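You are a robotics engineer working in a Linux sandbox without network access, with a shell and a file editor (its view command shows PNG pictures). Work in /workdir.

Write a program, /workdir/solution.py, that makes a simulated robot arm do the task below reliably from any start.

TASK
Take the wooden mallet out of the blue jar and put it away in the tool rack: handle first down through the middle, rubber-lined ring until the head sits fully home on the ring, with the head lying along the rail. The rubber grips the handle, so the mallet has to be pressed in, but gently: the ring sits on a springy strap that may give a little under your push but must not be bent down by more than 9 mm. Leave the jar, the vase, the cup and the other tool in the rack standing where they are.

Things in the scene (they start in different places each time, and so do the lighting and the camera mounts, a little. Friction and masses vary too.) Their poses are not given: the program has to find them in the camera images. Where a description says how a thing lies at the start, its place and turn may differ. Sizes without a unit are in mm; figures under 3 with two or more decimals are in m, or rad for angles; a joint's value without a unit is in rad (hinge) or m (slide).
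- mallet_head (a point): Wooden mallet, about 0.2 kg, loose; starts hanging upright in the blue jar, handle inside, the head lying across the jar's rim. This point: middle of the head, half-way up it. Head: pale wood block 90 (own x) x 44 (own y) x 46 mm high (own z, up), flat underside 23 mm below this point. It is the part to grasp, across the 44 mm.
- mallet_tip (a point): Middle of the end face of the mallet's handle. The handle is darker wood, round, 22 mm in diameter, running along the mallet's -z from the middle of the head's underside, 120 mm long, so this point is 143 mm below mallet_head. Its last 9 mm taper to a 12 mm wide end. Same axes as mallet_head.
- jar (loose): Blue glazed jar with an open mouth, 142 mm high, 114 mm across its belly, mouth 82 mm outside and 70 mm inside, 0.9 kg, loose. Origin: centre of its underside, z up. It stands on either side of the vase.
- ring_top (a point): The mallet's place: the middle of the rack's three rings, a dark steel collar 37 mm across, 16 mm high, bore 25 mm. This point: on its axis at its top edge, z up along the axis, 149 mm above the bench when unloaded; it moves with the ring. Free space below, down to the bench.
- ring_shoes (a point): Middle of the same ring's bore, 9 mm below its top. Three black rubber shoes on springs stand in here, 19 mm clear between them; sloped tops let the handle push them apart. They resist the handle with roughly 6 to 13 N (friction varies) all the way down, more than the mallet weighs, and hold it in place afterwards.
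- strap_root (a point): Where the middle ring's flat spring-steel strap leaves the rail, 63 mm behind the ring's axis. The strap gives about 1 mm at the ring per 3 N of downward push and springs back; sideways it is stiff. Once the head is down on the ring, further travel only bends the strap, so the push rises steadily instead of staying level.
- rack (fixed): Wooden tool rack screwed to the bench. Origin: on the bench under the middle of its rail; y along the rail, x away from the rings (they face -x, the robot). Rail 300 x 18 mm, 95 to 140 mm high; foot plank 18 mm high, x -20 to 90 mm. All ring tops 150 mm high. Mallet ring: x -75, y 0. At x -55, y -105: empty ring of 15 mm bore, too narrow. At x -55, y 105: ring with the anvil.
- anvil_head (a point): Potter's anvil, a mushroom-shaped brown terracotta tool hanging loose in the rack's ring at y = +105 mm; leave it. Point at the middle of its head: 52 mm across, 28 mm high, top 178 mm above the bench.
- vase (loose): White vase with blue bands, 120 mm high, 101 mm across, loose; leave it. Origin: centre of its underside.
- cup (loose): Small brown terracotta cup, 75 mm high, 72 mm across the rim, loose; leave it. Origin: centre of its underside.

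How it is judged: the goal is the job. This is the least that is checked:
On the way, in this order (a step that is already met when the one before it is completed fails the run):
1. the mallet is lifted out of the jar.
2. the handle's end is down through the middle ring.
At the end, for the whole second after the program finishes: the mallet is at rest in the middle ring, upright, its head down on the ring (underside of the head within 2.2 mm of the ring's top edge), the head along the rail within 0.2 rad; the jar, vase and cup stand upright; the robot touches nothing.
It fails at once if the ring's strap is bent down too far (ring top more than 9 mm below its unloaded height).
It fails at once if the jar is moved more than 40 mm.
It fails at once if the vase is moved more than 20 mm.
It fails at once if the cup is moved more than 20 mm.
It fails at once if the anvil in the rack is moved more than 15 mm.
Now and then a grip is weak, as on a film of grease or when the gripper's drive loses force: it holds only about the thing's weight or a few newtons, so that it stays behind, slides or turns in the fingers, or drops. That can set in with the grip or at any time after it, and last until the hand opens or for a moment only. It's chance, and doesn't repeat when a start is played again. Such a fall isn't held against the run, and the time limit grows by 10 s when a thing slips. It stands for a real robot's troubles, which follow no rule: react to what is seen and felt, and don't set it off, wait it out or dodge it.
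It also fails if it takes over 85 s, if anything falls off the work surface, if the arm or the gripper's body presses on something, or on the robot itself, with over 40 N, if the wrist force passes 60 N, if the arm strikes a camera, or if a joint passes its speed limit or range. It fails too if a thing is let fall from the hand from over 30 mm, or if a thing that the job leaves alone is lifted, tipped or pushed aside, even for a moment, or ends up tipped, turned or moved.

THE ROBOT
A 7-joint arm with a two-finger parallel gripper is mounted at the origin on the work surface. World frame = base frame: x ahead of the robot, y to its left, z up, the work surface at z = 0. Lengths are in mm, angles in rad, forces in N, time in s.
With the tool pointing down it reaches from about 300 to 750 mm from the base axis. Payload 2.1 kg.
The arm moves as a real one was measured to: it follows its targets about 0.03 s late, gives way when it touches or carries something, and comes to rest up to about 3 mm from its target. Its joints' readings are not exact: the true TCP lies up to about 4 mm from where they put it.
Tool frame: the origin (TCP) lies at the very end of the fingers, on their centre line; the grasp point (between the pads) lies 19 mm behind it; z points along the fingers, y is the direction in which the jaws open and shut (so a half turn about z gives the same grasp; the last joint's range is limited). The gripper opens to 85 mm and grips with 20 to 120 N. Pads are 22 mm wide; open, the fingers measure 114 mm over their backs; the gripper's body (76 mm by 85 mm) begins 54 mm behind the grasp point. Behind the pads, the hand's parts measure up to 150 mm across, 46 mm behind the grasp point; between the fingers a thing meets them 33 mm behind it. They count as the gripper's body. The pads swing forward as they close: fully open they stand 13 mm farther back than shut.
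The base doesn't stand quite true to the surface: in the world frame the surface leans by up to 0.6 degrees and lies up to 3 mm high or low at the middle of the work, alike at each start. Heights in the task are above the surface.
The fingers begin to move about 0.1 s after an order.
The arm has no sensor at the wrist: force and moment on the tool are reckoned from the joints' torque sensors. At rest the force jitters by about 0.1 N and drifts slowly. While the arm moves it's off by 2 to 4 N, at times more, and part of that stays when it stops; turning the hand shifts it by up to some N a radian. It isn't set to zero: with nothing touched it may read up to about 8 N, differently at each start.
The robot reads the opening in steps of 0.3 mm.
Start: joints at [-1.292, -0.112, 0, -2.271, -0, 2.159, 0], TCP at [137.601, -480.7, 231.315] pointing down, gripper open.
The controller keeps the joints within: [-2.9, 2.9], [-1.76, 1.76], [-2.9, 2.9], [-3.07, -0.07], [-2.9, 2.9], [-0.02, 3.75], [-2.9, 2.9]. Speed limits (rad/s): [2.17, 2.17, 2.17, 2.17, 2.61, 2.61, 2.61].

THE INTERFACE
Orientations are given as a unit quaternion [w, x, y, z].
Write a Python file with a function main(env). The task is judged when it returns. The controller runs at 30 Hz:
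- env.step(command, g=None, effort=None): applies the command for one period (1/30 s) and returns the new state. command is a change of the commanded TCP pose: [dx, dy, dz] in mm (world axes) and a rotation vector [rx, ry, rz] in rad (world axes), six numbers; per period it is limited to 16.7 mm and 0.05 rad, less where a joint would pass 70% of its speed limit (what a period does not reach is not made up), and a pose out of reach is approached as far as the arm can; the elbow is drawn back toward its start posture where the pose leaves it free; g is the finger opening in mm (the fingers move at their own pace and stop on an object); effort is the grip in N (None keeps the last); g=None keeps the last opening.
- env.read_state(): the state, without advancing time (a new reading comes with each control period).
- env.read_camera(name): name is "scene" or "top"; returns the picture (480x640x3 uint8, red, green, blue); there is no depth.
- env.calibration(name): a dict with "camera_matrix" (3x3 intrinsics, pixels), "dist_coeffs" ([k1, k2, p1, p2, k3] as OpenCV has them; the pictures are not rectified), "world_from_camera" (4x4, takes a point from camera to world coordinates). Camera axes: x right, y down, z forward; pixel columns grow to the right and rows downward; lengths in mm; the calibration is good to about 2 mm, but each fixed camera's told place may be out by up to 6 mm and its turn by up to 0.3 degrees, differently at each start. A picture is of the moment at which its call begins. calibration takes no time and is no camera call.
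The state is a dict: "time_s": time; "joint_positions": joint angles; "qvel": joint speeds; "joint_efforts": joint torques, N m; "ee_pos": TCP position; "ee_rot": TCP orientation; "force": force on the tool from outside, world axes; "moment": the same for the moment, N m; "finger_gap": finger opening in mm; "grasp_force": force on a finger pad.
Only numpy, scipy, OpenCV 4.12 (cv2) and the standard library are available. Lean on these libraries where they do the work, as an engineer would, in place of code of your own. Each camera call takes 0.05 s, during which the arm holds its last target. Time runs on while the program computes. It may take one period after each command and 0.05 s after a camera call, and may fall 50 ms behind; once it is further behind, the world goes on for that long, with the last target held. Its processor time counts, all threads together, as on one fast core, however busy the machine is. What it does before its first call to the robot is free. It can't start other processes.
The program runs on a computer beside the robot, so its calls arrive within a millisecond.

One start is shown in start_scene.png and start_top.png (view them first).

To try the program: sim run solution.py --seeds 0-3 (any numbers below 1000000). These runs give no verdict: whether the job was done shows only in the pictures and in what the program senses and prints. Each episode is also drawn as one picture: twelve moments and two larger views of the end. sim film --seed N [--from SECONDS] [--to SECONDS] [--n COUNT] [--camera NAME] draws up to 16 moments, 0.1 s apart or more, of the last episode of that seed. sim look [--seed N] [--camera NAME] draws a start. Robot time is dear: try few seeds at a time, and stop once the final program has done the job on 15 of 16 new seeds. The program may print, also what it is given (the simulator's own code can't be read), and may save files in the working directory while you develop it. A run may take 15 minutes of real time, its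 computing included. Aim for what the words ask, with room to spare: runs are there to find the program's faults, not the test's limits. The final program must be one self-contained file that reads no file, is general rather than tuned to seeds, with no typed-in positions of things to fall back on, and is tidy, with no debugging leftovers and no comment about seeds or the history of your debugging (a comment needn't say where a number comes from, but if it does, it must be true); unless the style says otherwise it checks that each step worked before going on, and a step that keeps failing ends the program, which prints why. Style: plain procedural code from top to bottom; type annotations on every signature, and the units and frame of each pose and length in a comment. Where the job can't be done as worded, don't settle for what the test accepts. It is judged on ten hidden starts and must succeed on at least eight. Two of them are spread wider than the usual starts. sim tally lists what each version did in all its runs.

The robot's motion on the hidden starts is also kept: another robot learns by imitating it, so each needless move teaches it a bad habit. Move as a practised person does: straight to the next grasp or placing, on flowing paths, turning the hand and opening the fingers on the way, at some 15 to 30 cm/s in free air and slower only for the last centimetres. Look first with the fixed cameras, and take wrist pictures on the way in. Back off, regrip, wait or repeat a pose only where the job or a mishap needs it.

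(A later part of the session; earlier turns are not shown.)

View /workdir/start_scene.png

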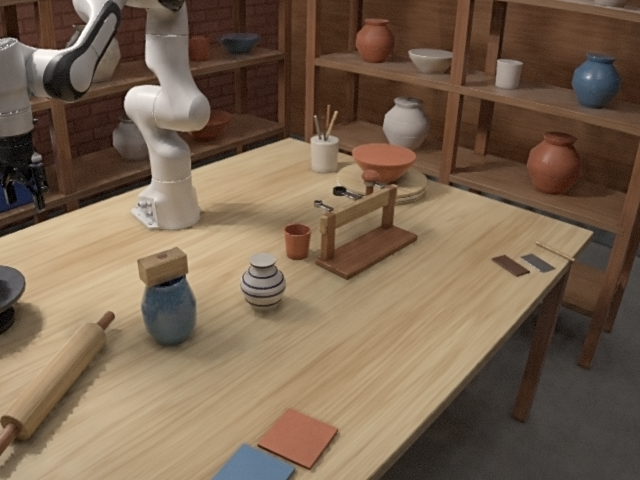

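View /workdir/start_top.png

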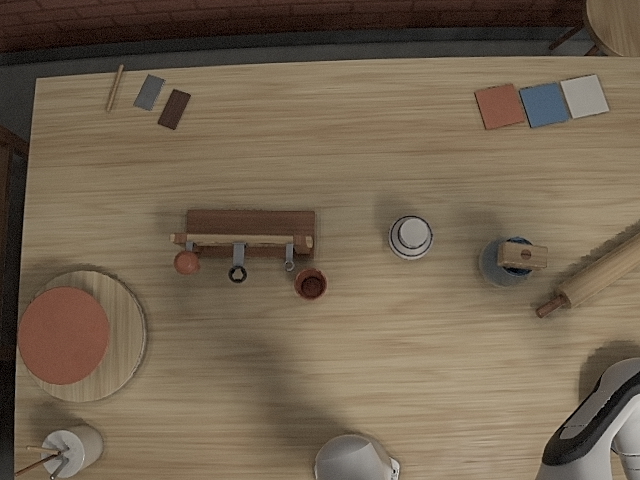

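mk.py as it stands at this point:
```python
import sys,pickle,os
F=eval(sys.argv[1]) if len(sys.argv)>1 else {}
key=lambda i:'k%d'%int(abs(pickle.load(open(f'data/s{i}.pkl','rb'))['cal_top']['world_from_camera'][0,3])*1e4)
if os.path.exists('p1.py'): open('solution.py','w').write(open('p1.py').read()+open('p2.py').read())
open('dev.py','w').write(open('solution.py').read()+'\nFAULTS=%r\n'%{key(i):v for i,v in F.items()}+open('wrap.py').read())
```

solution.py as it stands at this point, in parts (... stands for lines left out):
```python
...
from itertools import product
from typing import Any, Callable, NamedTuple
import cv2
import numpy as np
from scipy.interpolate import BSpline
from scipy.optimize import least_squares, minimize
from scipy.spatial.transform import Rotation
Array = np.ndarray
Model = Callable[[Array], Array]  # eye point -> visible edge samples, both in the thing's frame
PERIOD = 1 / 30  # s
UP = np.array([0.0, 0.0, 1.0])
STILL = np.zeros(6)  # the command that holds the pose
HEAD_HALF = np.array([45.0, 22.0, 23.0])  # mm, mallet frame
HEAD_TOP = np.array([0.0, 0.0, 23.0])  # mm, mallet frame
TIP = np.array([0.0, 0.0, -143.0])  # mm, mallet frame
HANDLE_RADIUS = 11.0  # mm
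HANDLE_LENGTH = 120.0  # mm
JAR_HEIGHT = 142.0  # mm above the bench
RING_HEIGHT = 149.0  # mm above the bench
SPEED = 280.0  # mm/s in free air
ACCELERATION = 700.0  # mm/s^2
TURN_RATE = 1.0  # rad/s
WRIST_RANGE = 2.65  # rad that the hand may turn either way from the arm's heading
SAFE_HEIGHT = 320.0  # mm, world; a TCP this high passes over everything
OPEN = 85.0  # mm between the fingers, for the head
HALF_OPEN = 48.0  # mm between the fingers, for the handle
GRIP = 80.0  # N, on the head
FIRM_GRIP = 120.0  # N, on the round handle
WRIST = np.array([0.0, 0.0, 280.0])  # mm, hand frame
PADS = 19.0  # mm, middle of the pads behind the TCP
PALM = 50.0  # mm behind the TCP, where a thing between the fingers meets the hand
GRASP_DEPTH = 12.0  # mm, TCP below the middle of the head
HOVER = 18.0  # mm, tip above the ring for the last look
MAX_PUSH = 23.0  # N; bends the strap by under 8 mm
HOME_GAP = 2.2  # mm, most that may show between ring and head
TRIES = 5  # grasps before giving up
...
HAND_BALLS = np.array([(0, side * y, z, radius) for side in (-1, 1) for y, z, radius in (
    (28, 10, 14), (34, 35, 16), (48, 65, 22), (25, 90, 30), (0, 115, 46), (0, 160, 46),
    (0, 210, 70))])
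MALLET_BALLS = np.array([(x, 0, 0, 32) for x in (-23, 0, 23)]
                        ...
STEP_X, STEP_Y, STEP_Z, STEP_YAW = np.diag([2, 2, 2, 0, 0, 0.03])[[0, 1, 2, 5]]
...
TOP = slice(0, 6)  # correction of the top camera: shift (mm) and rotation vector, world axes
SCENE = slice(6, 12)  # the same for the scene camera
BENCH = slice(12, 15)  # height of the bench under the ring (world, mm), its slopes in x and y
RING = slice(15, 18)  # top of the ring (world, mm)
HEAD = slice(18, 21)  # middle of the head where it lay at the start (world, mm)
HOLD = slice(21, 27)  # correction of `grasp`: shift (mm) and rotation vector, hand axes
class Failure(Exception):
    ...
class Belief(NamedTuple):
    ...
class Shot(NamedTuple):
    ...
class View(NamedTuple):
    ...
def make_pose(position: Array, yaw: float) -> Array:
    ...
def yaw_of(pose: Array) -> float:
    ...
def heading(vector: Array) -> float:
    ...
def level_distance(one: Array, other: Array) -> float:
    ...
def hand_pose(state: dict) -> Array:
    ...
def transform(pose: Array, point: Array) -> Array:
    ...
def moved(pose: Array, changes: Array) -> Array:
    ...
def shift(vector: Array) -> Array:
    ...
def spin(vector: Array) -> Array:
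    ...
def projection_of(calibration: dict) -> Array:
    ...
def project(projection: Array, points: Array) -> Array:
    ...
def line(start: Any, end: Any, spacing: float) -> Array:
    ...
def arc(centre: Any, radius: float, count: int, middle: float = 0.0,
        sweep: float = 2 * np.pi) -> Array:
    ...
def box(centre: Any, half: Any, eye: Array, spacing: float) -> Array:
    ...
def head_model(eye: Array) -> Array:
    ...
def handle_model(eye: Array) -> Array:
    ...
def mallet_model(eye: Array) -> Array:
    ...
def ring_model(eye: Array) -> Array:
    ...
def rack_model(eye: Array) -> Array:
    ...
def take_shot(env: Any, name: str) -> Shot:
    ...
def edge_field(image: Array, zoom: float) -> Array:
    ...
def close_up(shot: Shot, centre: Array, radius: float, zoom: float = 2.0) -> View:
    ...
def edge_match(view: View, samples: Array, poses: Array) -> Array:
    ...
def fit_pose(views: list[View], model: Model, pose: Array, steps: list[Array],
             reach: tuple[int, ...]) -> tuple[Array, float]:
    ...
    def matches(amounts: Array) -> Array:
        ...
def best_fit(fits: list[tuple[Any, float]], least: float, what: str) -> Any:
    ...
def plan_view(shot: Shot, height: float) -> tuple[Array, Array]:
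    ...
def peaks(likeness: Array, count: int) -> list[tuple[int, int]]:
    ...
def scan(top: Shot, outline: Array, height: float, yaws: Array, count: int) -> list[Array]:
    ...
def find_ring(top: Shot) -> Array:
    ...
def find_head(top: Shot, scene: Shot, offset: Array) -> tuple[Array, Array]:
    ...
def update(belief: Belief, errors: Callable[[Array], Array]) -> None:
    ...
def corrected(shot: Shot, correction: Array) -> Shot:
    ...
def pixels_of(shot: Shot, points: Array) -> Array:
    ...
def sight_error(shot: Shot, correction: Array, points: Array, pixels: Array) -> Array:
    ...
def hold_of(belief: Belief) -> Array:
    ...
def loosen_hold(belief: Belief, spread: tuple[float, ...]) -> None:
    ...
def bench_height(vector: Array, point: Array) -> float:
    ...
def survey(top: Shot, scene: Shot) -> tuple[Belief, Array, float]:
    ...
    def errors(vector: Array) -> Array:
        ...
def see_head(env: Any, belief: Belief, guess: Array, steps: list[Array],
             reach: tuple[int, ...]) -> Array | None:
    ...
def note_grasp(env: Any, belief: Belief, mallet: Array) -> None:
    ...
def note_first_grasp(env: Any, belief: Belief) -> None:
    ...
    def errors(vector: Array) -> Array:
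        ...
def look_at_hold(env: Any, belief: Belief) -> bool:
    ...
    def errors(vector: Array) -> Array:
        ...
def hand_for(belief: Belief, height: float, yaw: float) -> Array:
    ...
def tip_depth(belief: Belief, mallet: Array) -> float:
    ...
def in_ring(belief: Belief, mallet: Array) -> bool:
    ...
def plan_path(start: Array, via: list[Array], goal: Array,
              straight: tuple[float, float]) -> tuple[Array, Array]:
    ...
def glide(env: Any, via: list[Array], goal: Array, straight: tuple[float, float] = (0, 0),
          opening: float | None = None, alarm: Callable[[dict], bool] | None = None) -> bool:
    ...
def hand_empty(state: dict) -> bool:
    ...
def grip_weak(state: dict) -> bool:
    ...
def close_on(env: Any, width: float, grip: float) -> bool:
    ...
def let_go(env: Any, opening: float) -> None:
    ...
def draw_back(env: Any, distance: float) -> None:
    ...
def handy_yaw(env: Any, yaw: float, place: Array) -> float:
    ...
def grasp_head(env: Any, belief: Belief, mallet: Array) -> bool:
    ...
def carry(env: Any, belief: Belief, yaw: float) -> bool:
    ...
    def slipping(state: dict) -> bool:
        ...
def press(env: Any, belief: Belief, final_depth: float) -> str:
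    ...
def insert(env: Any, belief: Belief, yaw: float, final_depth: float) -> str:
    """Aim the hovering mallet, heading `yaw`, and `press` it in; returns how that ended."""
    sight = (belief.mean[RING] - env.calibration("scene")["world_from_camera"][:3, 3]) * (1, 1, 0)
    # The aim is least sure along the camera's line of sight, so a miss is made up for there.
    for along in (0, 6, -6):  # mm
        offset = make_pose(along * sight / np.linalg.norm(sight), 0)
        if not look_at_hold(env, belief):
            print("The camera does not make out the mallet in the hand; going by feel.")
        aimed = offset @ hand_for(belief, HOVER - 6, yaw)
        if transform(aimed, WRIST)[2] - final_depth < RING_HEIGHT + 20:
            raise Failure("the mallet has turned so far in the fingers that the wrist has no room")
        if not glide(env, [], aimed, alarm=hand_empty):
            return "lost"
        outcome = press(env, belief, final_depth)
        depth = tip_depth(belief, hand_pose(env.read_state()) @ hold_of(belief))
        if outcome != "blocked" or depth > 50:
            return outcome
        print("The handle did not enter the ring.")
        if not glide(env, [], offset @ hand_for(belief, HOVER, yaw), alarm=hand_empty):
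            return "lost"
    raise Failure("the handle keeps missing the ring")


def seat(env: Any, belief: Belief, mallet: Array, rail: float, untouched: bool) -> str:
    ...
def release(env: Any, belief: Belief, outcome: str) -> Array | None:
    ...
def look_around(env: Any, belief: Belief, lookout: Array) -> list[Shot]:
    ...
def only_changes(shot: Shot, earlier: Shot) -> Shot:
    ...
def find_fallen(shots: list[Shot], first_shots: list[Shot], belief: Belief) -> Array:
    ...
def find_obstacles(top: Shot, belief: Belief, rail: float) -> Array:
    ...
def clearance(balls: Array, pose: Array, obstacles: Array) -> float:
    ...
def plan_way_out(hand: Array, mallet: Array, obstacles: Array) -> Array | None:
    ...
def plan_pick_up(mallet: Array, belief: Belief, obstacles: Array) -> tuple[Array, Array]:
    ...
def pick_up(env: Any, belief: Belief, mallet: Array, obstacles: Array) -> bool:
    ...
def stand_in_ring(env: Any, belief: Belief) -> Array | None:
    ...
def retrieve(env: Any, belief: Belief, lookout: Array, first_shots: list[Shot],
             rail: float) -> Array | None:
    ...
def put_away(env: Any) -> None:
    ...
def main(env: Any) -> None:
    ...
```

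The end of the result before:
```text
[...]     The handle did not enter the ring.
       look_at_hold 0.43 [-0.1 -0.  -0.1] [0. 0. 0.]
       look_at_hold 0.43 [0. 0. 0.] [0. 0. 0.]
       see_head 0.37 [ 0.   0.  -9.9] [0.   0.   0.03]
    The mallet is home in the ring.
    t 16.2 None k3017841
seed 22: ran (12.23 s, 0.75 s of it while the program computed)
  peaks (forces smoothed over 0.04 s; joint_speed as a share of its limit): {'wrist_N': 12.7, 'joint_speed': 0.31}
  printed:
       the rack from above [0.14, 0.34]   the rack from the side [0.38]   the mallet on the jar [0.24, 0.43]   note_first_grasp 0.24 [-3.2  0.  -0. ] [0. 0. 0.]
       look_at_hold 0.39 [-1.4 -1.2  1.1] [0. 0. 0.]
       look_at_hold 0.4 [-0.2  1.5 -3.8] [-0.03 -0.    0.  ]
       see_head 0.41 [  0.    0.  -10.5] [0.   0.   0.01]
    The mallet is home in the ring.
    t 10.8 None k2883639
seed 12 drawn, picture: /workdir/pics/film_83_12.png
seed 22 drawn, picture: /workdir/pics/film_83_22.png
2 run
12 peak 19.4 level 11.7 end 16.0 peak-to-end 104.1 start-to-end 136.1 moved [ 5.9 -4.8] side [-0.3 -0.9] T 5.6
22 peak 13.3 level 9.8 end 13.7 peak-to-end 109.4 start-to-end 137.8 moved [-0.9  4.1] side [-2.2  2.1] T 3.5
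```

```bash
cd /workdir; sed -i 's/for along in (0, 6, -6)/for along in (0, -6, 6)/' p2.py; python3 mk.py; mkdir -p dev; mv p1.py p2.py dev/; cat solution.py | head -420; awk 'length>100{print FILENAME": "FNR}' solution.py
```

```bash
cd /workdir; tail -n +421 solution.py
```

```text
"""Take the mallet out of the jar and press it home in the rack's middle ring.

Things are found by fitting edge models to the two fixed cameras' pictures. The cameras' poses are
out by more than the ring forgives, so their errors are estimated together with the things' places
and the mallet's pose in the hand. The press is guided by force.

Lengths are in mm, angles in rad, forces in N; poses are 4x4 matrices. Frames:
  world   the robot's base frame, as its joints read.
  hand    origin at the TCP, y along the jaws' travel, z back toward the wrist.
  mallet  origin in the middle of the head, x along the head, z away from the handle.
  ring    origin at the top of the middle ring, axes of the rack (y along the rail).
"""
from itertools import product
from typing import Any, Callable, NamedTuple

import cv2
import numpy as np
from scipy.interpolate import BSpline
from scipy.optimize import least_squares, minimize
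from scipy.spatial.transform import Rotation

Array = np.ndarray
Model = Callable[[Array], Array]  # eye point -> visible edge samples, both in the thing's frame

PERIOD = 1 / 30  # s
UP = np.array([0.0, 0.0, 1.0])
STILL = np.zeros(6)  # the command that holds the pose
HEAD_HALF = np.array([45.0, 22.0, 23.0])  # mm, mallet frame
HEAD_TOP = np.array([0.0, 0.0, 23.0])  # mm, mallet frame
TIP = np.array([0.0, 0.0, -143.0])  # mm, mallet frame
HANDLE_RADIUS = 11.0  # mm
HANDLE_LENGTH = 120.0  # mm
JAR_HEIGHT = 142.0  # mm above the bench
RING_HEIGHT = 149.0  # mm above the bench

SPEED = 280.0  # mm/s in free air
ACCELERATION = 700.0  # mm/s^2
TURN_RATE = 1.0  # rad/s
WRIST_RANGE = 2.65  # rad that the hand may turn either way from the arm's heading
SAFE_HEIGHT = 320.0  # mm, world; a TCP this high passes over everything
OPEN = 85.0  # mm between the fingers, for the head
HALF_OPEN = 48.0  # mm between the fingers, for the handle
GRIP = 80.0  # N, on the head
FIRM_GRIP = 120.0  # N, on the round handle
WRIST = np.array([0.0, 0.0, 280.0])  # mm, hand frame
PADS = 19.0  # mm, middle of the pads behind the TCP
PALM = 50.0  # mm behind the TCP, where a thing between the fingers meets the hand
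GRASP_DEPTH = 12.0  # mm, TCP below the middle of the head
HOVER = 18.0  # mm, tip above the ring for the last look
MAX_PUSH = 23.0  # N; bends the strap by under 8 mm
HOME_GAP = 2.2  # mm, most that may show between ring and head
TRIES = 5  # grasps before giving up

# Balls that cover the half-open hand and the mallet: rows of centre (own frame) and radius, mm.
HAND_BALLS = np.array([(0, side * y, z, radius) for side in (-1, 1) for y, z, radius in (
    (28, 10, 14), (34, 35, 16), (48, 65, 22), (25, 90, 30), (0, 115, 46), (0, 160, 46),
    (0, 210, 70))])
MALLET_BALLS = np.array([(x, 0, 0, 32) for x in (-23, 0, 23)]
                        + [(0, 0, z, 13) for z in range(-135, -30, 20)])

# Search steps for `fit_pose`: rows of shift (mm) and rotation vector (rad), world axes.
STEP_X, STEP_Y, STEP_Z, STEP_YAW = np.diag([2, 2, 2, 0, 0, 0.03])[[0, 1, 2, 5]]

# Parts of a Belief's vector.
TOP = slice(0, 6)  # correction of the top camera: shift (mm) and rotation vector, world axes
SCENE = slice(6, 12)  # the same for the scene camera
BENCH = slice(12, 15)  # height of the bench under the ring (world, mm), its slopes in x and y
RING = slice(15, 18)  # top of the ring (world, mm)
HEAD = slice(18, 21)  # middle of the head where it lay at the start (world, mm)
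HOLD = slice(21, 27)  # correction of `grasp`: shift (mm) and rotation vector, hand axes


class Failure(Exception):
    """The job cannot go on; the message says why."""


class Belief(NamedTuple):
    """Gaussian estimate of the quantities above; updated in place."""
    mean: Array
    covariance: Array
    grasp: Array  # pose of the mallet when it was gripped (hand frame, mm)


class Shot(NamedTuple):
    """A camera's picture with its calibration."""
    image: Array
    calibration: dict


class View(NamedTuple):
    """An undistorted, enlarged part of a picture, reduced to its edges."""
    edges: Array  # as from `edge_field`
    projection: Array  # 3x4, world mm -> pixels of `edges`
    eye: Array  # camera position, world, mm


# ---------------------------------------------------------------- geometry

def make_pose(position: Array, yaw: float) -> Array:
    """Upright pose at `position` (world, mm), turned by `yaw` (rad) about z."""
    pose = np.eye(4)
    pose[:3, :3] = Rotation.from_rotvec(yaw * UP).as_matrix()
    pose[:3, 3] = position
    return pose


def yaw_of(pose: Array) -> float:
    """Heading (rad) of the pose's x axis."""
    return heading(pose[:3, 0])


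def heading(vector: Array) -> float:
    """Direction (rad) of a vector seen from above."""
    return float(np.arctan2(vector[1], vector[0]))


def level_distance(one: Array, other: Array) -> float:
    """Distance (mm) between two points (world, mm) seen from above."""
    return float(np.linalg.norm((one - other)[:2]))


def hand_pose(state: dict) -> Array:
    """Pose of the hand frame (world, mm)."""
    pose = make_pose(state["ee_pos"], 0)
    pose[:3, :3] = Rotation.from_quat(state["ee_rot"], scalar_first=True).as_matrix() * (1, -1, -1)
    return pose


def transform(pose: Array, point: Array) -> Array:
    """A point (mm) taken from the pose's own frame to its parent frame."""
    return pose[:3, :3] @ point + pose[:3, 3]


def moved(pose: Array, changes: Array) -> Array:
    """One pose per row of `changes`: shift (mm) and rotation vector (rad), parent axes."""
    poses = np.tile(pose, (len(changes), 1, 1))
    poses[:, :3, :3] = Rotation.from_rotvec(changes[:, 3:]).as_matrix() @ pose[:3, :3]
    poses[:, :3, 3] += changes[:, :3]
    return poses


def shift(vector: Array) -> Array:
    """The change, as in `moved`, that only shifts by `vector` (mm)."""
    return np.r_[vector, 0, 0, 0]


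def spin(vector: Array) -> Array:
    """The change, as in `moved`, that only turns by the rotation `vector` (rad)."""
    return np.r_[0, 0, 0, vector]


def projection_of(calibration: dict) -> Array:
    """3x4 matrix from world mm to undistorted pixels."""
    return calibration["camera_matrix"] @ np.linalg.inv(calibration["world_from_camera"])[:3]


def project(projection: Array, points: Array) -> Array:
    """Pixels of points (..., 3; world, mm)."""
    pixels = cv2.perspectiveTransform(points.reshape(1, -1, 3), projection)
    return pixels.reshape(*points.shape[:-1], 2)


# ---------------------------------------------------------------- edge models
# An edge sample is a row [point (mm), unit tangent] in the frame of its thing.

def line(start: Any, end: Any, spacing: float) -> Array:
    """Samples `spacing` mm apart on a straight edge."""
    start, span = np.asarray(start, float), np.subtract(end, start)
    length = np.linalg.norm(span)
    count = max(1, round(length / spacing))
    points = start + np.outer((np.arange(count) + 0.5) / count, span)
    return np.hstack([points, np.tile(span / length, (count, 1))])


def arc(centre: Any, radius: float, count: int, middle: float = 0.0,
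        sweep: float = 2 * np.pi) -> Array:
    """Samples on a level circle, `sweep` rad of it around the heading `middle`."""
    angle = middle + sweep * ((np.arange(count) + 0.5) / count - 0.5)
    outward = np.column_stack([np.cos(angle), np.sin(angle), np.zeros(count)])
    return np.hstack([centre + radius * outward, np.cross(UP, outward)])


def box(centre: Any, half: Any, eye: Array, spacing: float) -> Array:
    """Samples on the edges of a box that border a face turned to the eye."""
    samples, toward, axes = [], eye - centre, np.diag(half)
    for i, j, k in ((0, 1, 2), (1, 2, 0), (2, 0, 1)):
        for a, b in ((-1, -1), (-1, 1), (1, -1), (1, 1)):
            if a * toward[j] > half[j] or b * toward[k] > half[k]:
                middle = centre + a * axes[j] + b * axes[k]
                samples.append(line(middle - axes[i], middle + axes[i], spacing))
    return np.vstack(samples)


def head_model(eye: Array) -> Array:
    """The mallet's head, with the handle's end showing in its top. Mallet frame."""
    return np.vstack([box(np.zeros(3), HEAD_HALF, eye, 6), arc(HEAD_TOP, HANDLE_RADIUS, 16)])


def handle_model(eye: Array) -> Array:
    """Outline of the handle and its tapered end. Mallet frame."""
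    side = np.cross(UP, eye) / np.hypot(eye[0], eye[1])
    samples = [arc(TIP, 6, 8, heading(eye), 2.0)]
    for out in (side, -side):
        shoulder = TIP + 9 * UP + HANDLE_RADIUS * out
        samples += [line(shoulder + 100 * UP, shoulder, 4), line(shoulder, TIP + 6 * out, 2)]
    return np.vstack(samples)


def mallet_model(eye: Array) -> Array:
    """The whole mallet. Mallet frame."""
    return np.vstack([box(np.zeros(3), HEAD_HALF, eye, 8), handle_model(eye)])


def ring_model(eye: Array) -> Array:
    """The middle ring's collar and strap. Ring frame."""
    side = 18.5 * np.cross(UP, eye) / np.hypot(eye[0], eye[1])
    samples = [arc((0, 0, 0), 18.5, 16, heading(eye) + np.pi, np.pi),
               arc((0, 0, -16), 18.5, 16, heading(eye), np.pi)]
    if eye[2] < np.hypot(eye[0], eye[1]):
        samples += [line(out, out - 16 * UP, 3) for out in (side, -side)]
    return np.vstack(samples)


def rack_model(eye: Array) -> Array:
    """Foot plank, rail, posts, anvil and middle ring. Ring frame."""
    return np.vstack([box((110, 0, -140), (55, 150, 9), eye, 15),
                      box((75, 0, -31.5), (9, 150, 22.5), eye, 15),
                      box((75, 125, -70), (11, 12, 61), eye, 15),
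                      box((75, -125, -70), (11, 12, 61), eye, 15),
                      arc((20, 105, 15), 26, 16), ring_model(eye)])


# ---------------------------------------------------------------- vision

def take_shot(env: Any, name: str) -> Shot:
    """A new picture from the named camera."""
    return Shot(env.read_camera(name), env.calibration(name))


def edge_field(image: Array, zoom: float) -> Array:
    """Per pixel, the edge's strength (0 to 1) times (cos, sin) of twice its normal's angle."""
    smooth = cv2.GaussianBlur(image / np.float32(image.mean() + 20), (0, 0), 0.5 * zoom)
    gx, gy = (cv2.Sobel(smooth, -1, i, 1 - i, scale=zoom / 8) for i in (1, 0))
    mean = np.full((1, 3), 1 / 3)
    tensor = cv2.transform(gx * gx - gy * gy, mean), cv2.transform(2 * gx * gy, mean)
    contrast = np.sqrt(cv2.magnitude(*tensor)) + 1e-6
    return cv2.merge(tensor) / (contrast * (contrast + 0.06))[..., None]


def close_up(shot: Shot, centre: Array, radius: float, zoom: float = 2.0) -> View:
    """The edges seen within `radius` mm of `centre` (world, mm)."""
    matrix, camera = shot.calibration["camera_matrix"], shot.calibration["world_from_camera"]
    depth = transform(np.linalg.inv(camera), centre)[2]
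    half = int(zoom * radius * matrix[0, 0] / depth)
    crop = np.diag([zoom, zoom, 1.0])
    crop[:2, 2] = half - zoom * project(projection_of(shot.calibration), centre)
    maps = cv2.initUndistortRectifyMap(matrix, shot.calibration["dist_coeffs"], None,
                                       crop @ matrix, (2 * half, 2 * half), cv2.CV_32FC1)
    patch = cv2.remap(shot.image, *maps, cv2.INTER_LINEAR, borderMode=cv2.BORDER_REPLICATE)
    return View(edge_field(patch, zoom), crop @ projection_of(shot.calibration), camera[:3, 3])


def edge_match(view: View, samples: Array, poses: Array) -> Array:
    """For each pose (world), how well the samples lie along edges: 0 for chance, at most 1."""
    ends = np.vstack([samples[:, :3], samples[:, :3] + samples[:, 3:]])
    points = ends @ poses[:, :3, :3].transpose(0, 2, 1) + poses[:, None, :3, 3]
    pixels, ahead = np.split(project(view.projection, points).astype(np.float32), 2, axis=1)
    u, v = np.moveaxis(ahead - pixels, 2, 0)
    seen = cv2.remap(view.edges, pixels, None, cv2.INTER_LINEAR)
    agreement = seen[..., 0] * (v * v - u * u) - seen[..., 1] * 2 * u * v
    return np.mean(agreement / (u * u + v * v + 1e-3), axis=1)


def fit_pose(views: list[View], model: Model, pose: Array, steps: list[Array],
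             reach: tuple[int, ...]) -> tuple[Array, float]:
    """The best pose (world, mm) near `pose`, and its mean edge match in the views.

    Each of `steps` is one way to move, as in `moved`. A grid of up to `reach` such steps
    to either side is searched, and its best point is polished.
    """
    samples = [model(transform(np.linalg.inv(pose), view.eye)) for view in views]

    def matches(amounts: Array) -> Array:
        poses = moved(pose, amounts @ steps)
        return sum(edge_match(*pair, poses) for pair in zip(views, samples)) / len(views)

    grid = np.mgrid[tuple(slice(-n, n + 1) for n in reach)].reshape(len(reach), -1).T
    best = grid[np.argmax(matches(grid))]
    simplex = best + 0.5 * np.eye(len(best) + 1, len(best))
    result = minimize(lambda amounts: -matches(amounts[None])[0], best, method="Nelder-Mead",
                      options={"initial_simplex": simplex, "xatol": 0.05, "fatol": 1e-3})
    return moved(pose, result.x[None] @ steps)[0], -float(result.fun)


def best_fit(fits: list[tuple[Any, float]], least: float, what: str) -> Any:
    """The candidate with the best edge match, which must come up to `least`."""
    candidate, match = max(fits, key=lambda fit: fit[1])
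    if match < least:
        raise Failure(f"cannot see {what} (edge match {match:.2f})")
    return candidate


def plan_view(shot: Shot, height: float) -> tuple[Array, Array]:
    """What the arm reaches ahead of it, mapped onto the plane z = `height` (world, mm) at 2 mm a
    pixel, and the 3x3 matrix from those pixels (column, row, 1) to world mm."""
    to_world = np.array([[2, 0, 170], [0, 2, -600], [0, 0, height], [0, 0, 1]], float)
    image = cv2.undistort(shot.image, shot.calibration["camera_matrix"],
                          shot.calibration["dist_coeffs"])
    plan = cv2.warpPerspective(image, projection_of(shot.calibration) @ to_world, (340, 600),
                               flags=cv2.INTER_LINEAR | cv2.WARP_INVERSE_MAP,
                               borderMode=cv2.BORDER_REPLICATE)
    return plan, to_world[:3]


def peaks(likeness: Array, count: int) -> list[tuple[int, int]]:
    """Column and row of a map's highest separate peaks."""
    rows, columns = np.nonzero(likeness == cv2.dilate(likeness, np.ones((15, 15))))
    best = np.argsort(-likeness[rows, columns])[:count]
    return list(zip(columns[best], rows[best]))


def scan(top: Shot, outline: Array, height: float, yaws: Array, count: int) -> list[Array]:
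    """The likeliest poses (world, mm) of a flat outline lying level at `height` (world, mm)."""
    plan, to_world = plan_view(top, height)
    edges = cv2.split(edge_field(plan, 1.0))
    half = int(np.linalg.norm(outline[:, :2], axis=1).max() / 2) + 1
    best, best_yaw = np.zeros((2, *plan.shape[:2]), np.float32)
    for yaw in yaws:
        turn = make_pose(np.zeros(3), yaw)[:2, :2]
        columns, rows = np.rint(turn @ outline[:, :2].T / 2 + half).astype(int)
        u, v = turn @ outline[:, 3:5].T
        kernels = np.zeros((2, 2 * half + 1, 2 * half + 1), np.float32)
        kernels[:, rows, columns] = v * v - u * u, -2 * u * v
        likeness = sum(cv2.filter2D(part, -1, kernel) for part, kernel in zip(edges, kernels))
        best_yaw[likeness > best] = yaw
        best = np.maximum(best, likeness)
    return [make_pose(to_world @ (column, row, 1), best_yaw[row, column])
            for column, row in peaks(best, count)]


def find_ring(top: Shot) -> Array:
    """Pose of the ring frame (world as the top camera has it, mm): a dark annulus on the rack."""
    plan, to_world = plan_view(top, RING_HEIGHT - 8)
    radius = 2 * np.hypot(*np.mgrid[-13:14, -13:14])
    template = np.where((radius > 10) & (radius < 18.5), 0, 1).astype(np.float32)
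    likeness = cv2.matchTemplate(np.log(plan[..., 0] + np.float32(20)), template,
                                 cv2.TM_CCOEFF_NORMED)
    places = [to_world @ (column + 13, row + 13, 1) + 8 * UP for column, row in peaks(likeness, 8)]
    fits = [fit_pose([close_up(top, place, 260, zoom=1)], rack_model, make_pose(place, 0),
                     [STEP_X, STEP_Y, STEP_YAW], (1, 1, 35)) for place in places]
    pose = best_fit(fits, 0.2, "the rack from above")
    return fit_pose([close_up(top, pose[:3, 3], 50)], ring_model, pose, [STEP_X, STEP_Y], (0, 0))[0]


def find_head(top: Shot, scene: Shot, offset: Array) -> tuple[Array, Array]:
    """Poses of the mallet on the jar (mm) in the world as either camera has it.

    `offset` (mm) is about how far the scene camera's world lies from the top camera's.
    """
    fits = []
    for face in scan(top, head_model(1000 * UP), JAR_HEIGHT + 2 * HEAD_HALF[2],
                     np.arange(24) * np.pi / 24, 8):
        above, top_match = fit_pose([close_up(top, face[:3, 3], 80)], head_model,
                                    face @ make_pose(-HEAD_TOP, 0),
                                    [STEP_X / 2, STEP_Y / 2, STEP_YAW], (4, 4, 4))
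        expected = make_pose(offset, 0) @ above
        beside, scene_match = fit_pose([close_up(scene, expected[:3, 3], 90)], head_model, expected,
                                       [STEP_X, STEP_Y], (10, 10))
        fits.append(((above, beside), (top_match + scene_match) / 2))
    return best_fit(fits, 0.26, "the mallet on the jar")


# ---------------------------------------------------------------- estimation

def update(belief: Belief, errors: Callable[[Array], Array]) -> None:
    """Fold in measurements; `errors` gives their misfit, in standard deviations, to a vector."""
    root = np.linalg.cholesky(belief.covariance)
    result = least_squares(lambda z: np.r_[z, errors(belief.mean + root @ z)],
                           np.zeros(len(root)), method="lm", xtol=1e-2, ftol=1e-2)
    belief.mean[:] += root @ result.x
    belief.covariance[:] = root @ np.linalg.inv(result.jac.T @ result.jac) @ root.T


def corrected(shot: Shot, correction: Array) -> Shot:
    """The shot with its camera moved by `correction` (as in `moved`)."""
    camera = moved(shot.calibration["world_from_camera"], correction[None])[0]
    return Shot(shot.image, {**shot.calibration, "world_from_camera": camera})


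def pixels_of(shot: Shot, points: Array) -> Array:
    """Undistorted pixels of points (world, mm) in a shot."""
    return project(projection_of(shot.calibration), points)


def sight_error(shot: Shot, correction: Array, points: Array, pixels: Array) -> Array:
    """Misfit (standard deviations) of points (world, mm) to the pixels they were seen at."""
    return (pixels_of(corrected(shot, correction), points) - pixels).ravel() / 0.35


def hold_of(belief: Belief) -> Array:
    """Pose of the mallet in the hand frame (mm)."""
    return moved(belief.grasp, belief.mean[None, HOLD])[0]


def loosen_hold(belief: Belief, spread: tuple[float, ...]) -> None:
    """Forget the mallet's pose in the hand up to `spread` (mm and rad, hand frame)."""
    belief.covariance[HOLD, :] = belief.covariance[:, HOLD] = 0
    belief.covariance[HOLD, HOLD] = np.diag(np.square(spread))


def bench_height(vector: Array, point: Array) -> float:
    """Height of the bench under a point (both world, mm)."""
    return float(vector[BENCH] @ np.r_[1, (point - vector[RING])[:2]])


def survey(top: Shot, scene: Shot) -> tuple[Belief, Array, float]:
    """The first belief, the mallet's pose (world, mm) and the rail's heading (rad)."""
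    ring_top = find_ring(top)
    view = close_up(scene, transform(ring_top, np.array([70, 0, -70])), 240)
    rack = best_fit([fit_pose([view], rack_model, ring_top, [STEP_X, STEP_Y], (22, 22))],
```

```text
                    0.2, "the rack from the side")
    ring_scene = fit_pose([view], ring_model, rack, [STEP_X, STEP_Y], (1, 1))[0]
    head_top, head_scene = find_head(top, scene, (ring_scene - ring_top)[:3, 3])

    camera_spread = [3, 3, 3, 0.003, 0.003, 0.003]
    spread = 2 * camera_spread + [2, 0.005, 0.005] + 6 * [50] + 6 * [1]
    belief = Belief(np.zeros(len(spread)), np.diag(np.square(spread)), np.eye(4))
    belief.mean[RING], belief.mean[HEAD] = ring_top[:3, 3], head_top[:3, 3]
    in_top = pixels_of(top, np.array([ring_top[:3, 3], head_top[:3, 3]]))
    in_scene = pixels_of(scene, np.array([ring_scene[:3, 3], head_scene[:3, 3]]))

    def errors(vector: Array) -> Array:
        points = np.array([vector[RING], vector[HEAD]])
        heights = [point[2] - bench_height(vector, point) for point in points]
        return np.r_[sight_error(top, vector[TOP], points, in_top),
                     sight_error(scene, vector[SCENE], points, in_scene),
                     np.subtract(heights, (RING_HEIGHT, JAR_HEIGHT + HEAD_HALF[2])) / 0.5]

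    update(belief, errors)
    return belief, make_pose(belief.mean[HEAD], yaw_of(head_top)), yaw_of(ring_top) + np.pi / 2


def see_head(env: Any, belief: Belief, guess: Array, steps: list[Array],
             reach: tuple[int, ...]) -> Array | None:
    """The mallet's pose near `guess` (world, mm), if the scene camera sees its head there."""
    shot = corrected(take_shot(env, "scene"), belief.mean[SCENE])
    pose, match = fit_pose([close_up(shot, guess[:3, 3], 130)], head_model, guess, steps, reach)
    return pose if match > 0.2 else None


def note_grasp(env: Any, belief: Belief, mallet: Array) -> None:
    """Set the hold after gripping the mallet that lay at `mallet` (world, mm).

    The jaws bring its axis into their middle plane; it keeps its place and tilt along the pads.
    """
    hold = np.linalg.inv(hand_pose(env.read_state())) @ mallet
    squaring = Rotation.align_vectors(hold[:3, 2] * (1, 0, 1), hold[:3, 2])[0].as_matrix()
    belief.grasp[:3] = squaring @ hold[:3]
    belief.grasp[1, 3] = belief.mean[HOLD] = 0
    loosen_hold(belief, (2, 0.7, 2, 0.008, 0.02, 0.01))


def note_first_grasp(env: Any, belief: Belief) -> None:
    """Tie the hold to where the head lay, and see how far the jaws have pushed it over."""
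    hand, scene = hand_pose(env.read_state()), take_shot(env, "scene")
    expected = hand @ hold_of(belief)
    shot = corrected(scene, belief.mean[SCENE])
    seen, match = fit_pose([close_up(shot, expected[:3, 3], 80)], head_model, expected,
                           [shift(2 * hand[:3, 1])], (6,))
    pixels, to_hand = pixels_of(shot, seen[:3, 3]), np.linalg.inv(hand)
    weight = 0.7 if match > 0.15 else 0.0  # the fingers hide part of the head

    def errors(vector: Array) -> Array:
        head = hold_of(belief._replace(mean=vector))[:3, 3]
        return np.r_[(head - transform(to_hand, vector[HEAD]))[::2] / 0.7,
                     weight * sight_error(scene, vector[SCENE], transform(hand, head), pixels)]

    loosen_hold(belief, (30, 0.7, 30, 0.008, 0.008, 0.01))
    update(belief, errors)


def look_at_hold(env: Any, belief: Belief) -> bool:
    """Measure the carried mallet with the scene camera; False if it isn't seen in the hand."""
    hand, scene = hand_pose(env.read_state()), take_shot(env, "scene")
    expected = hand @ hold_of(belief)
    shot = corrected(scene, belief.mean[SCENE])
    views = [close_up(shot, transform(expected, TIP / 2), 150)]
    across = shift(2 * shot.calibration["world_from_camera"][:3, 0])
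    seen, match = fit_pose(views, mallet_model, expected, [across, STEP_Z], (5, 2))
    slides = [shift(2 * hand[:3, 0]), shift(2 * hand[:3, 2]), spin(0.04 * hand[:3, 1])]
    slipped, slipped_match = fit_pose(views, mallet_model, seen, slides, (4, 14, 12))
    if slipped_match > match + 0.04:
        seen, match = slipped, slipped_match
        loosen_hold(belief, (4, 0.7, 15, 0.008, 0.3, 0.01))
    if match < 0.2:
        return False
    marks = (np.zeros(3), TIP)
    pixels = pixels_of(shot, np.array([transform(seen, mark) for mark in marks]))

    def errors(vector: Array) -> Array:
        mallet = hand @ hold_of(belief._replace(mean=vector))
        points = np.array([transform(mallet, mark) for mark in marks])
        return sight_error(scene, vector[SCENE], points, pixels) / np.sqrt(len(marks))

    update(belief, errors)
    return True


def hand_for(belief: Belief, height: float, yaw: float) -> Array:
    """Hand pose (world, mm) that holds the mallet upright on the ring's axis, heading `yaw`,
    with its tip `height` mm above the ring."""
    return make_pose(belief.mean[RING] + height * UP - TIP, yaw) @ np.linalg.inv(hold_of(belief))


def tip_depth(belief: Belief, mallet: Array) -> float:
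    """How far (mm) the tip of a mallet (pose: world, mm) is below the unloaded ring's top."""
    return belief.mean[RING][2] - transform(mallet, TIP)[2]


def in_ring(belief: Belief, mallet: Array) -> bool:
    """Whether a mallet at this pose (world, mm) is held by the ring's shoes."""
    return (mallet[2, 2] > 0.9 and tip_depth(belief, mallet) > 17
            and level_distance(mallet[:3, 3], belief.mean[RING]) < 20)


# ---------------------------------------------------------------- motion

def plan_path(start: Array, via: list[Array], goal: Array,
              straight: tuple[float, float]) -> tuple[Array, Array]:
    """A smooth path between hand poses, drawn toward the `via` points (all world, mm).

    The hand turns on the way, but not on the first and last `straight` mm. Returns changes
    from `start` (as in `moved`), evenly spaced, and the time (s) at which each is due.
    """
    points = np.array([start[:3, 3], *via, goal[:3, 3]]) - start[:3, 3]
    degree, share = min(2, len(points) - 1), np.linspace(0, 1, 200)
    knots = np.pad(np.linspace(0, 1, len(points) - degree + 1), degree, mode="edge")
    curve = BSpline(knots, points, degree)
    length = np.r_[0, np.cumsum(np.linalg.norm(np.diff(curve(share), axis=0), axis=1) + 1e-4)]
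    along = share * length[-1]
    shifts = curve(np.interp(along, length, share))
    lead_out, lead_in = np.minimum(np.divide(straight, length[-1]), 0.35)
    turned = np.interp(share, (lead_out, 1 - lead_in), (0, 1))
    turn = Rotation.from_matrix(goal[:3, :3] @ start[:3, :3].T).as_rotvec()
    turns = np.outer(turned ** 2 * (3 - 2 * turned), turn)

    bend = np.linalg.norm(np.gradient(np.gradient(shifts, along, axis=0), along, axis=0), axis=1)
    twist = np.linalg.norm(np.gradient(turns, along, axis=0), axis=1)
    limit = 1 / np.maximum(np.maximum(bend / (2 * ACCELERATION), (twist / TURN_RATE) ** 2),
                           SPEED ** -2)
    limit[[0, -1]] = 0
    speed = np.sqrt(np.min(limit + 2 * ACCELERATION * np.abs(along - along[:, None]), axis=1))
    times = np.r_[0, np.cumsum(2 * np.diff(along) / (speed[1:] + speed[:-1]))]
    return np.hstack([shifts, turns]), times


def glide(env: Any, via: list[Array], goal: Array, straight: tuple[float, float] = (0, 0),
          opening: float | None = None, alarm: Callable[[dict], bool] | None = None) -> bool:
    """Follow `plan_path` to `goal` (world, mm), with the fingers going to `opening` (mm).

    Brakes and returns False if `alarm` goes off at a state on the way.
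    """
    changes, times = plan_path(hand_pose(env.read_state()), via, goal, straight)
    ticks = np.arange(0, times[-1] + PERIOD, PERIOD)
    commands = np.column_stack([np.convolve(np.diff(np.interp(ticks, times, change)), [0.25] * 4)
                                for change in changes.T])
    for command in commands:
        state = env.step(command, opening)
        if alarm and alarm(state):
            for share in np.linspace(0.8, 0, 6):
                env.step(share * command)
            return False
    return True


def hand_empty(state: dict) -> bool:
    """Whether the closed fingers have lost what they held."""
    return state["grasp_force"] < 0.1 and state["finger_gap"] < 2 * HEAD_HALF[1] - 6


def grip_weak(state: dict) -> bool:
    """Whether the fingers press much less than they are told to."""
    return state["grasp_force"] < GRIP / 3


def close_on(env: Any, width: float, grip: float) -> bool:
    """Close the fingers softly, then grip with `grip` N; True if they stop `width` mm apart."""
    for _ in range(20):
        if env.step(STILL, width + 6, 20)["finger_gap"] < width + 22:
            break
    for opening in width + np.array([4, 2, 0, -2, -4]):
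        env.step(STILL, opening)
    for _ in range(4):
        env.step(STILL, 0, grip)
    return abs(env.read_state()["finger_gap"] - width) < 6


def let_go(env: Any, opening: float) -> None:
    """Send the fingers to `opening` (mm) and wait until they are two thirds there."""
    for _ in range(30):
        if env.step(STILL, opening)["finger_gap"] > 2 / 3 * opening:
            return
    raise Failure("the fingers do not open")


def draw_back(env: Any, distance: float) -> None:
    """Draw the hand back along its fingers by `distance` mm."""
    glide(env, [], hand_pose(env.read_state()) @ make_pose(distance * UP, 0))


def handy_yaw(env: Any, yaw: float, place: Array) -> float:
    """`yaw` plus the half turns that ask the least of the wrist at `place` (world, mm)."""
    options = yaw + np.pi * np.arange(-2, 3)
    options = options[np.abs(options - heading(place)) < WRIST_RANGE]
    return float(options[np.argmin(np.abs(options - yaw_of(hand_pose(env.read_state()))))])


# ---------------------------------------------------------------- steps of the job

def grasp_head(env: Any, belief: Belief, mallet: Array) -> bool:
    """Grip the head of the standing mallet (pose: world, mm) from above; False on a miss."""
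    spot, axis = transform(mallet, -GRASP_DEPTH * UP), mallet[:3, 2]
    mallet = mallet @ make_pose(np.zeros(3), handy_yaw(env, yaw_of(mallet), spot) - yaw_of(mallet))
    far = level_distance(spot, env.read_state()["ee_pos"]) > 15
    glide(env, [spot + 100 * axis, spot + 10 * axis] if far else [],
          mallet @ make_pose(-GRASP_DEPTH * UP, 0), (0, 60), OPEN)
    if not close_on(env, 2 * HEAD_HALF[1], GRIP):
        return False
    note_grasp(env, belief, mallet)
    return True


def carry(env: Any, belief: Belief, yaw: float) -> bool:
    """Draw the mallet straight up and swing it over the ring, heading `yaw`; False if it slips.

    If the grip weakens while the handle is still over the jar's mouth, the mallet is set back.
    """
    before, goal = env.read_state(), hand_for(belief, HOVER, yaw)
    start = before["ee_pos"]
    rise = goal[2, 3] - start[2]

    def slipping(state: dict) -> bool:
        return hand_empty(state) or (grip_weak(state)
                                     and level_distance(state["ee_pos"], start) < 10)

    if glide(env, [start + 0.6 * rise * UP, start + (rise + 40) * UP, goal[:3, 3] + 45 * UP],
             goal, (20, 15), alarm=slipping):
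        return True
    state = env.read_state()
    for tick in range(90):
        way = start - state["ee_pos"]
        if hand_empty(state) or way[2] > -3 or state["force"][2] > before["force"][2] + 8:
            break
        state = env.step(shift(np.clip(0.25 * way, -4, 4) * min(1, (tick + 1) / 5)))
    return False


def press(env: Any, belief: Belief, final_depth: float) -> str:
    """Push the mallet down through the ring until its head lands, watching the force.

    Returns "landed", or why it stopped first: "deep" (the tip should be `final_depth` mm in),
    "slipping" (weak grip, but the ring holds the handle), "blocked" or "lost".
    """
    state, hold = env.read_state(), hold_of(belief)
    slack = PALM - transform(hold, HEAD_TOP)[2]  # mm that the head can slide up the fingers
    free, sliding, speed, outcome = [state["force"]], [], 0.0, ""
    deadline = state["time_s"] + 10
    while not outcome:
        depth = tip_depth(belief, hand_pose(state) @ hold)
        force = state["force"] - np.median(free, axis=0)
        push, sideways = force[2], np.linalg.norm(force[:2])
        if depth < 0 and push < 3:
            free.append(state["force"])
        elif 50 < depth < HANDLE_LENGTH - 6:
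            sliding.append(push)

        # The push peaks some 18 mm in, as the shoes spread, and stays level until the head lands.
        allowed = np.interp(depth, (7, 15), (10, MAX_PUSH))
        level = np.median(sliding[-20:]) if len(sliding) > 20 else 13
        if hand_empty(state):
            outcome = "lost"
        elif grip_weak(state) and depth > slack + 30:
            outcome = "slipping"
        elif depth > HANDLE_LENGTH - 6 and push > np.clip(level + 4, 13, MAX_PUSH - 3):
            outcome = "landed"
        elif depth > final_depth:
            outcome = "deep"
        elif push > allowed or sideways > 20 or state["time_s"] > deadline:
            outcome = "blocked"
        else:
            left = min(final_depth, HANDLE_LENGTH) - depth
            speed = min(speed + 8, np.interp(depth, (-12, 0, 22, 40), (45, 25, 25, 100)),
                        np.interp(left, (3, 30), (18, 100)))  # mm/s
            yielding = 0.04 * force[:2] * (1 - 2.5 / max(sideways, 2.5))  # mm, world
            state = env.step(shift(np.r_[yielding, -speed * PERIOD]))

    # Arm and strap together give about 0.7 mm a newton: take that back, so that nothing springs.
    for share in (0.1, 0.2, 0.3, 0.25, 0.15):
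        env.step(shift(0.7 * max(push - 2, 0) * share * UP))
    return outcome


def insert(env: Any, belief: Belief, yaw: float, final_depth: float) -> str:
    """Aim the hovering mallet, heading `yaw`, and `press` it in; returns how that ended."""
    sight = (belief.mean[RING] - env.calibration("scene")["world_from_camera"][:3, 3]) * (1, 1, 0)
    # The aim is least sure along the camera's line of sight, so a miss is made up for there.
    for along in (0, -6, 6):  # mm
        offset = make_pose(along * sight / np.linalg.norm(sight), 0)
        if not look_at_hold(env, belief):
            print("The camera does not make out the mallet in the hand; going by feel.")
        aimed = offset @ hand_for(belief, HOVER - 6, yaw)
        if transform(aimed, WRIST)[2] - final_depth < RING_HEIGHT + 20:
            raise Failure("the mallet has turned so far in the fingers that the wrist has no room")
        if not glide(env, [], aimed, alarm=hand_empty):
            return "lost"
        outcome = press(env, belief, final_depth)
        depth = tip_depth(belief, hand_pose(env.read_state()) @ hold_of(belief))
        if outcome != "blocked" or depth > 50:
            return outcome
        print("The handle did not enter the ring.")
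        if not glide(env, [], offset @ hand_for(belief, HOVER, yaw), alarm=hand_empty):
            return "lost"
    raise Failure("the handle keeps missing the ring")


def seat(env: Any, belief: Belief, mallet: Array, rail: float, untouched: bool) -> str:
    """Take the standing mallet (pose: world, mm) by its head and press it home along the
    heading `rail` (rad). Returns "landed", or what went wrong."""
    if not grasp_head(env, belief, mallet):
        return "missed"
    if untouched:
        note_first_grasp(env, belief)
    yaw, beyond_home = handy_yaw(env, rail, belief.mean[RING]), HANDLE_LENGTH + 11
    if in_ring(belief, mallet):
        glide(env, [], hand_for(belief, -tip_depth(belief, mallet), yaw))
        return press(env, belief, beyond_home)
    return insert(env, belief, yaw, beyond_home) if carry(env, belief, yaw) else "lost"


def release(env: Any, belief: Belief, outcome: str) -> Array | None:
    """Let go after `seat` has ended with `outcome`, and see where the mallet is.

    Returns its pose (world, mm) if it stands under the hand, in the ring or in the jar.
    """
    hand, ring, jar = hand_pose(env.read_state()), belief.mean[RING], belief.mean[HEAD]
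    let_go(env, OPEN)
    if outcome == "lost" and level_distance(hand[:3, 3], jar) < 80:
        return see_head(env, belief, make_pose(jar, yaw_of(hand)),
                        [STEP_X, STEP_Y, 2 * STEP_YAW], (11, 11, 5))
    if outcome in ("lost", "missed"):
        return None
    draw_back(env, 65)
    height = max((hand @ hold_of(belief))[2, 3], ring[2] + HEAD_HALF[2]) + 10
    return see_head(env, belief, make_pose(np.r_[ring[:2], height], yaw_of(hand)),
                    [STEP_Z, STEP_YAW], (8, 3))


# ---------------------------------------------------------------- after a fall

def look_around(env: Any, belief: Belief, lookout: Array) -> list[Shot]:
    """Corrected top and scene shots, with the hand aside at `lookout` (pose: world, mm)."""
    here = env.read_state()["ee_pos"]
    via = [np.r_[here[:2], max(here[2], SAFE_HEIGHT) + rise] for rise in (20, 50)]
    glide(env, via, lookout, (40, 0))
    return [corrected(take_shot(env, "top"), belief.mean[TOP]),
            corrected(take_shot(env, "scene"), belief.mean[SCENE])]


def only_changes(shot: Shot, earlier: Shot) -> Shot:
    """The shot with all that it shares with an earlier one blurred away."""
    ratio = cv2.blur(np.log((shot.image + 30.0) / (earlier.image + 30.0)), (3, 3))
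    changed = np.abs(ratio - np.median(ratio[::4, ::4], axis=(0, 1))).max(axis=2) > 0.09
    weight = cv2.blur(cv2.dilate(changed.astype(np.float32), np.ones((15, 15))), (9, 9))
    image = cv2.blendLinear(shot.image, cv2.blur(shot.image, (25, 25)), weight, 1 - weight)
    return Shot(image, shot.calibration)


def find_fallen(shots: list[Shot], first_shots: list[Shot], belief: Belief) -> Array:
    """Pose (world, mm) of the mallet: in the jar, in the ring or on the bench."""
    changes = [only_changes(*pair) for pair in zip(shots, first_shots)]
    guesses = []
    for yaw in (0, np.pi / 2):
        guesses.append((shots, head_model, make_pose(belief.mean[HEAD], yaw), (4, 4, 0, 6)))
        guesses += [(changes, head_model, make_pose(belief.mean[RING] + rise * UP, yaw),
                     (2, 2, 5, 6)) for rise in (35, 65, 95, 125)]
    for roll, height in ((0, HEAD_HALF[1]), (np.pi / 2, HEAD_HALF[0])):
        lying = np.eye(4)
        lying[:3, :3] = Rotation.from_euler("zx", (roll, np.pi / 2)).as_matrix()
        outline = mallet_model(1000 * lying[2, :3]).reshape(-1, 3) @ lying[:3, :3].T
        poses = scan(changes[0], outline.reshape(-1, 6), height, np.arange(72) * np.pi / 36, 5)
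        guesses += [(changes, mallet_model, pose @ lying, (3, 3, 0, 0)) for pose in poses]
    upside_down = make_pose(-HEAD_TOP, 0) @ np.diag([1, -1, -1, 1])
    poses = scan(changes[0], head_model(1000 * UP), 2 * HEAD_HALF[2], np.arange(24) * np.pi / 24, 3)
    guesses += [(changes, mallet_model, pose @ upside_down, (4, 4, 1, 1)) for pose in poses]

    rough = []
    for pictures, model, pose, reach in guesses:
        views = [close_up(shot, transform(pose, TIP / 3), 130) for shot in pictures]
        steps = [1.5 * STEP_X, 1.5 * STEP_Y, 1.5 * STEP_Z, 4 * STEP_YAW]
        rough.append((*fit_pose(views, model, pose, steps, reach), views, model))
    fits = []
    for pose, _, views, model in sorted(rough, key=lambda fit: -fit[1])[:3]:
        steps = [STEP_X, STEP_Y, STEP_Z] + [spin(0.05 * axis) for axis in pose[:3, :3].T]
        pose = fit_pose(views, model, pose, steps, (1, 1, 1, 6, 6, 0))[0]
        fits.append(fit_pose(views, model, pose, steps, (1, 1, 1, 1, 1, 4)))
    return best_fit(fits, 0.22, "where the mallet has gone")


def find_obstacles(top: Shot, belief: Belief, rail: float) -> Array:
    """Jar, vase, cup and rack as upright cylinders: rows of x, y, radius, height (world, mm)."""
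    jar = belief.mean[HEAD]
    cylinders = [(*jar[:2], 57, JAR_HEIGHT)]
    for rim, radius, height in ((28, 51, 120), (36, 36, 75)):  # vase, cup
        places = [pose[:2, 3] for pose in scan(top, arc((0, 0, 0), rim, 48), height, [0], 12)]
        others = [place for place in places
                  if all(level_distance(place, known[:2]) > known[2] for known in cylinders)]
        cylinders += [(*place, radius, height) for place in others[:1]]
    rack = make_pose(belief.mean[RING], rail - np.pi / 2)
    parts = [(0, 0, 19, 150), (35, 0, 19, 150), (20, -105, 12, 150), (45, -105, 12, 150),
             (20, 105, 26, 178)]
    for y in range(-140, 141, 20):
        parts += [(75, y, 15, 140), (75, y, 22, 18), (110, y, 22, 18), (145, y, 22, 18)]
    cylinders += [(*transform(rack, np.array([x, y, 0]))[:2], radius, height)
                  for x, y, radius, height in parts]
    return np.array(cylinders)


def clearance(balls: Array, pose: Array, obstacles: Array) -> float:
    """Least room (mm) between the obstacles and a thing made of balls at `pose` (world, mm)."""
    centres = balls[:, :3] @ pose[:3, :3].T + pose[:3, 3]
    beside = np.linalg.norm(centres[:, None, :2] - obstacles[:, :2], axis=2) - obstacles[:, 2]
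    above = centres[:, 2:] - obstacles[:, 3]
    return float(np.min(np.hypot(beside.clip(0), above.clip(0)) - balls[:, 3:]))


def plan_way_out(hand: Array, mallet: Array, obstacles: Array) -> Array | None:
    """The least shift (world, mm) of hand and gripped mallet from which both can rise freely."""
    for distance, angle in product((0, 25, 50, 75), np.arange(12) * np.pi / 6):
        pull = np.array([distance * np.cos(angle), distance * np.sin(angle), 35])
        there = make_pose(pull, 0)
        if min(clearance(HAND_BALLS, there @ hand, obstacles),
               clearance(MALLET_BALLS, there @ mallet, obstacles)) > 6:
            return pull
    return None


def plan_pick_up(mallet: Array, belief: Belief, obstacles: Array) -> tuple[Array, Array]:
    """Hand pose (world, mm), x toward the tip, that grips a lying mallet's handle from above,
    and the shift (world, mm) that then brings it clear."""
    bearing = heading(mallet[:3, 3])
    turn = (heading(-mallet[:3, 2]) - bearing + np.pi) % (2 * np.pi) - np.pi
    yaw = bearing + np.clip(turn, -WRIST_RANGE, WRIST_RANGE)
    nearest = 50 if abs(mallet[2, 0]) > 0.3 else 43  # mm from the head's middle; more if on end
    for further, lean in product((0, 10, 20, 30, 35), (0, 0.2, -0.2)):  # mm, rad
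        spot = transform(mallet, -(nearest + further) * UP)
        spot[2] = max(spot[2] + 3, bench_height(belief.mean, spot) + PADS + 6 + 20 * abs(lean))
        pads = make_pose(spot, yaw)
        hand = moved(pads, spin(lean * pads[:3, 0])[None])[0] @ make_pose(-PADS * UP, 0)
        if lean and np.linalg.norm(transform(hand, WRIST)[:2]) < 460:
            continue  # this close to the base, a leaning wrist is nearly singular
        way_in = [hand @ make_pose(back * UP, 0) for back in range(0, 150, 25)]
        if min(clearance(HAND_BALLS, pose, obstacles) for pose in way_in) > 6:
            pull = plan_way_out(hand, mallet, obstacles)
            if pull is not None:
                return hand, pull
    raise Failure("the fallen mallet lies too close to other things to be picked up")


def pick_up(env: Any, belief: Belief, mallet: Array, obstacles: Array) -> bool:
    """Lift the lying mallet (pose: world, mm) by its handle; False if it doesn't come along."""
    grasp, pull = plan_pick_up(mallet, belief, obstacles)
    # Going by way of the wrist's middle position keeps each turn within the last joint's range.
    overhead = make_pose(transform(grasp, 290 * UP), heading(grasp[:3, 3]))
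    glide(env, [], overhead, opening=HALF_OPEN)
    glide(env, [], grasp @ make_pose(200 * UP, 0))
    glide(env, [], grasp)
    if np.linalg.norm(env.read_state()["ee_pos"] - grasp[:3, 3]) > 10:
        draw_back(env, 150)
        raise Failure("the arm cannot reach the fallen mallet")
    if not close_on(env, 2 * HANDLE_RADIUS, FIRM_GRIP):
        let_go(env, HALF_OPEN)
        draw_back(env, 240)
        glide(env, [], overhead)
        return False
    note_grasp(env, belief, mallet)
    clear = grasp[:3, 3] + pull
    glide(env, [grasp[:3, 3] + 25 * UP, clear, clear + 30 * UP],
          make_pose(pull + 210 * UP, 0) @ grasp)
    glide(env, [], overhead)
    return not hand_empty(env.read_state())


def stand_in_ring(env: Any, belief: Belief) -> Array | None:
    """Turn the mallet, held by its handle, upright and leave it standing in the ring.

    Returns its new pose (world, mm), or None if it isn't seen there.
    """
    # The hand comes in level and at a slant to the arm, where no joint is near its limit.
    approach = heading(belief.mean[RING]) + 0.85
    yaw = approach - heading(-hold_of(belief)[2, :3])
    goal = hand_for(belief, HOVER, yaw)
    glide(env, [goal[:3, 3] + 110 * UP], goal, (0, 40))
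    insert(env, belief, yaw, 30)
    height = (hand_pose(env.read_state()) @ hold_of(belief))[2, 3]
    let_go(env, HALF_OPEN)
    draw_back(env, 95)
    glide(env, [], make_pose(env.read_state()["ee_pos"] + 160 * UP, approach - np.pi), (50, 0))
    return see_head(env, belief, make_pose(np.r_[belief.mean[RING][:2], height], yaw),
                    [STEP_Z, 2 * STEP_YAW], (8, 8))


def retrieve(env: Any, belief: Belief, lookout: Array, first_shots: list[Shot],
             rail: float) -> Array | None:
    """Find the lost mallet and, if it is lying down, stand it in the ring.

    Returns the pose (world, mm) in which it then stands, or None if it was lost again.
    """
    if env.read_state()["time_s"] > 55:
        raise Failure("the mallet is lost and there is no time left to fetch it")
    shots = look_around(env, belief, lookout)
    mallet = find_fallen(shots, first_shots, belief)
    if mallet[2, 2] > 0.8:
        return mallet
    if abs(mallet[2, 2]) > 0.45:
        raise Failure("the fallen mallet stands on its head or is propped up; no grasp suits that")
    obstacles = find_obstacles(corrected(first_shots[0], belief.mean[TOP]), belief, rail)
    if not pick_up(env, belief, mallet, obstacles):
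        return None
    return stand_in_ring(env, belief)


# ---------------------------------------------------------------- the job

def put_away(env: Any) -> None:
    """Put the mallet home, taking it up again wherever a slip leaves it."""
    lookout = hand_pose(env.read_state())  # world, mm; here the arm hides nothing
    first_shots = [take_shot(env, "top"), take_shot(env, "scene")]
    belief, mallet, rail = survey(*first_shots)
    landed_before = False
    for attempt in range(TRIES):
        if mallet is None:
            mallet = retrieve(env, belief, lookout, first_shots, rail)
        if mallet is None:
            continue
        outcome = seat(env, belief, mallet, rail, untouched=attempt == 0)
        mallet = release(env, belief, outcome)
        looks_home = (mallet is not None and tip_depth(belief, mallet) > HANDLE_LENGTH - HOME_GAP
                      and abs(np.sin(yaw_of(mallet) - rail)) < 0.2)
        # A pixel is as wide as the gap allowed, so a second landing from a fresh grip also counts.
        if outcome == "landed" and (looks_home or landed_before):
            return
        landed_before = outcome == "landed"
        print(f"Try {attempt + 1} did not bring the mallet home ({outcome}).")
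    raise Failure(f"the mallet is not home after {TRIES} tries")


def main(env: Any) -> None:
    """Put the mallet away, or say why not."""
    try:
        put_away(env)
        print("The mallet is home in the ring.")
    except Failure as failure:
        print(f"Stopped: {failure}.")
```

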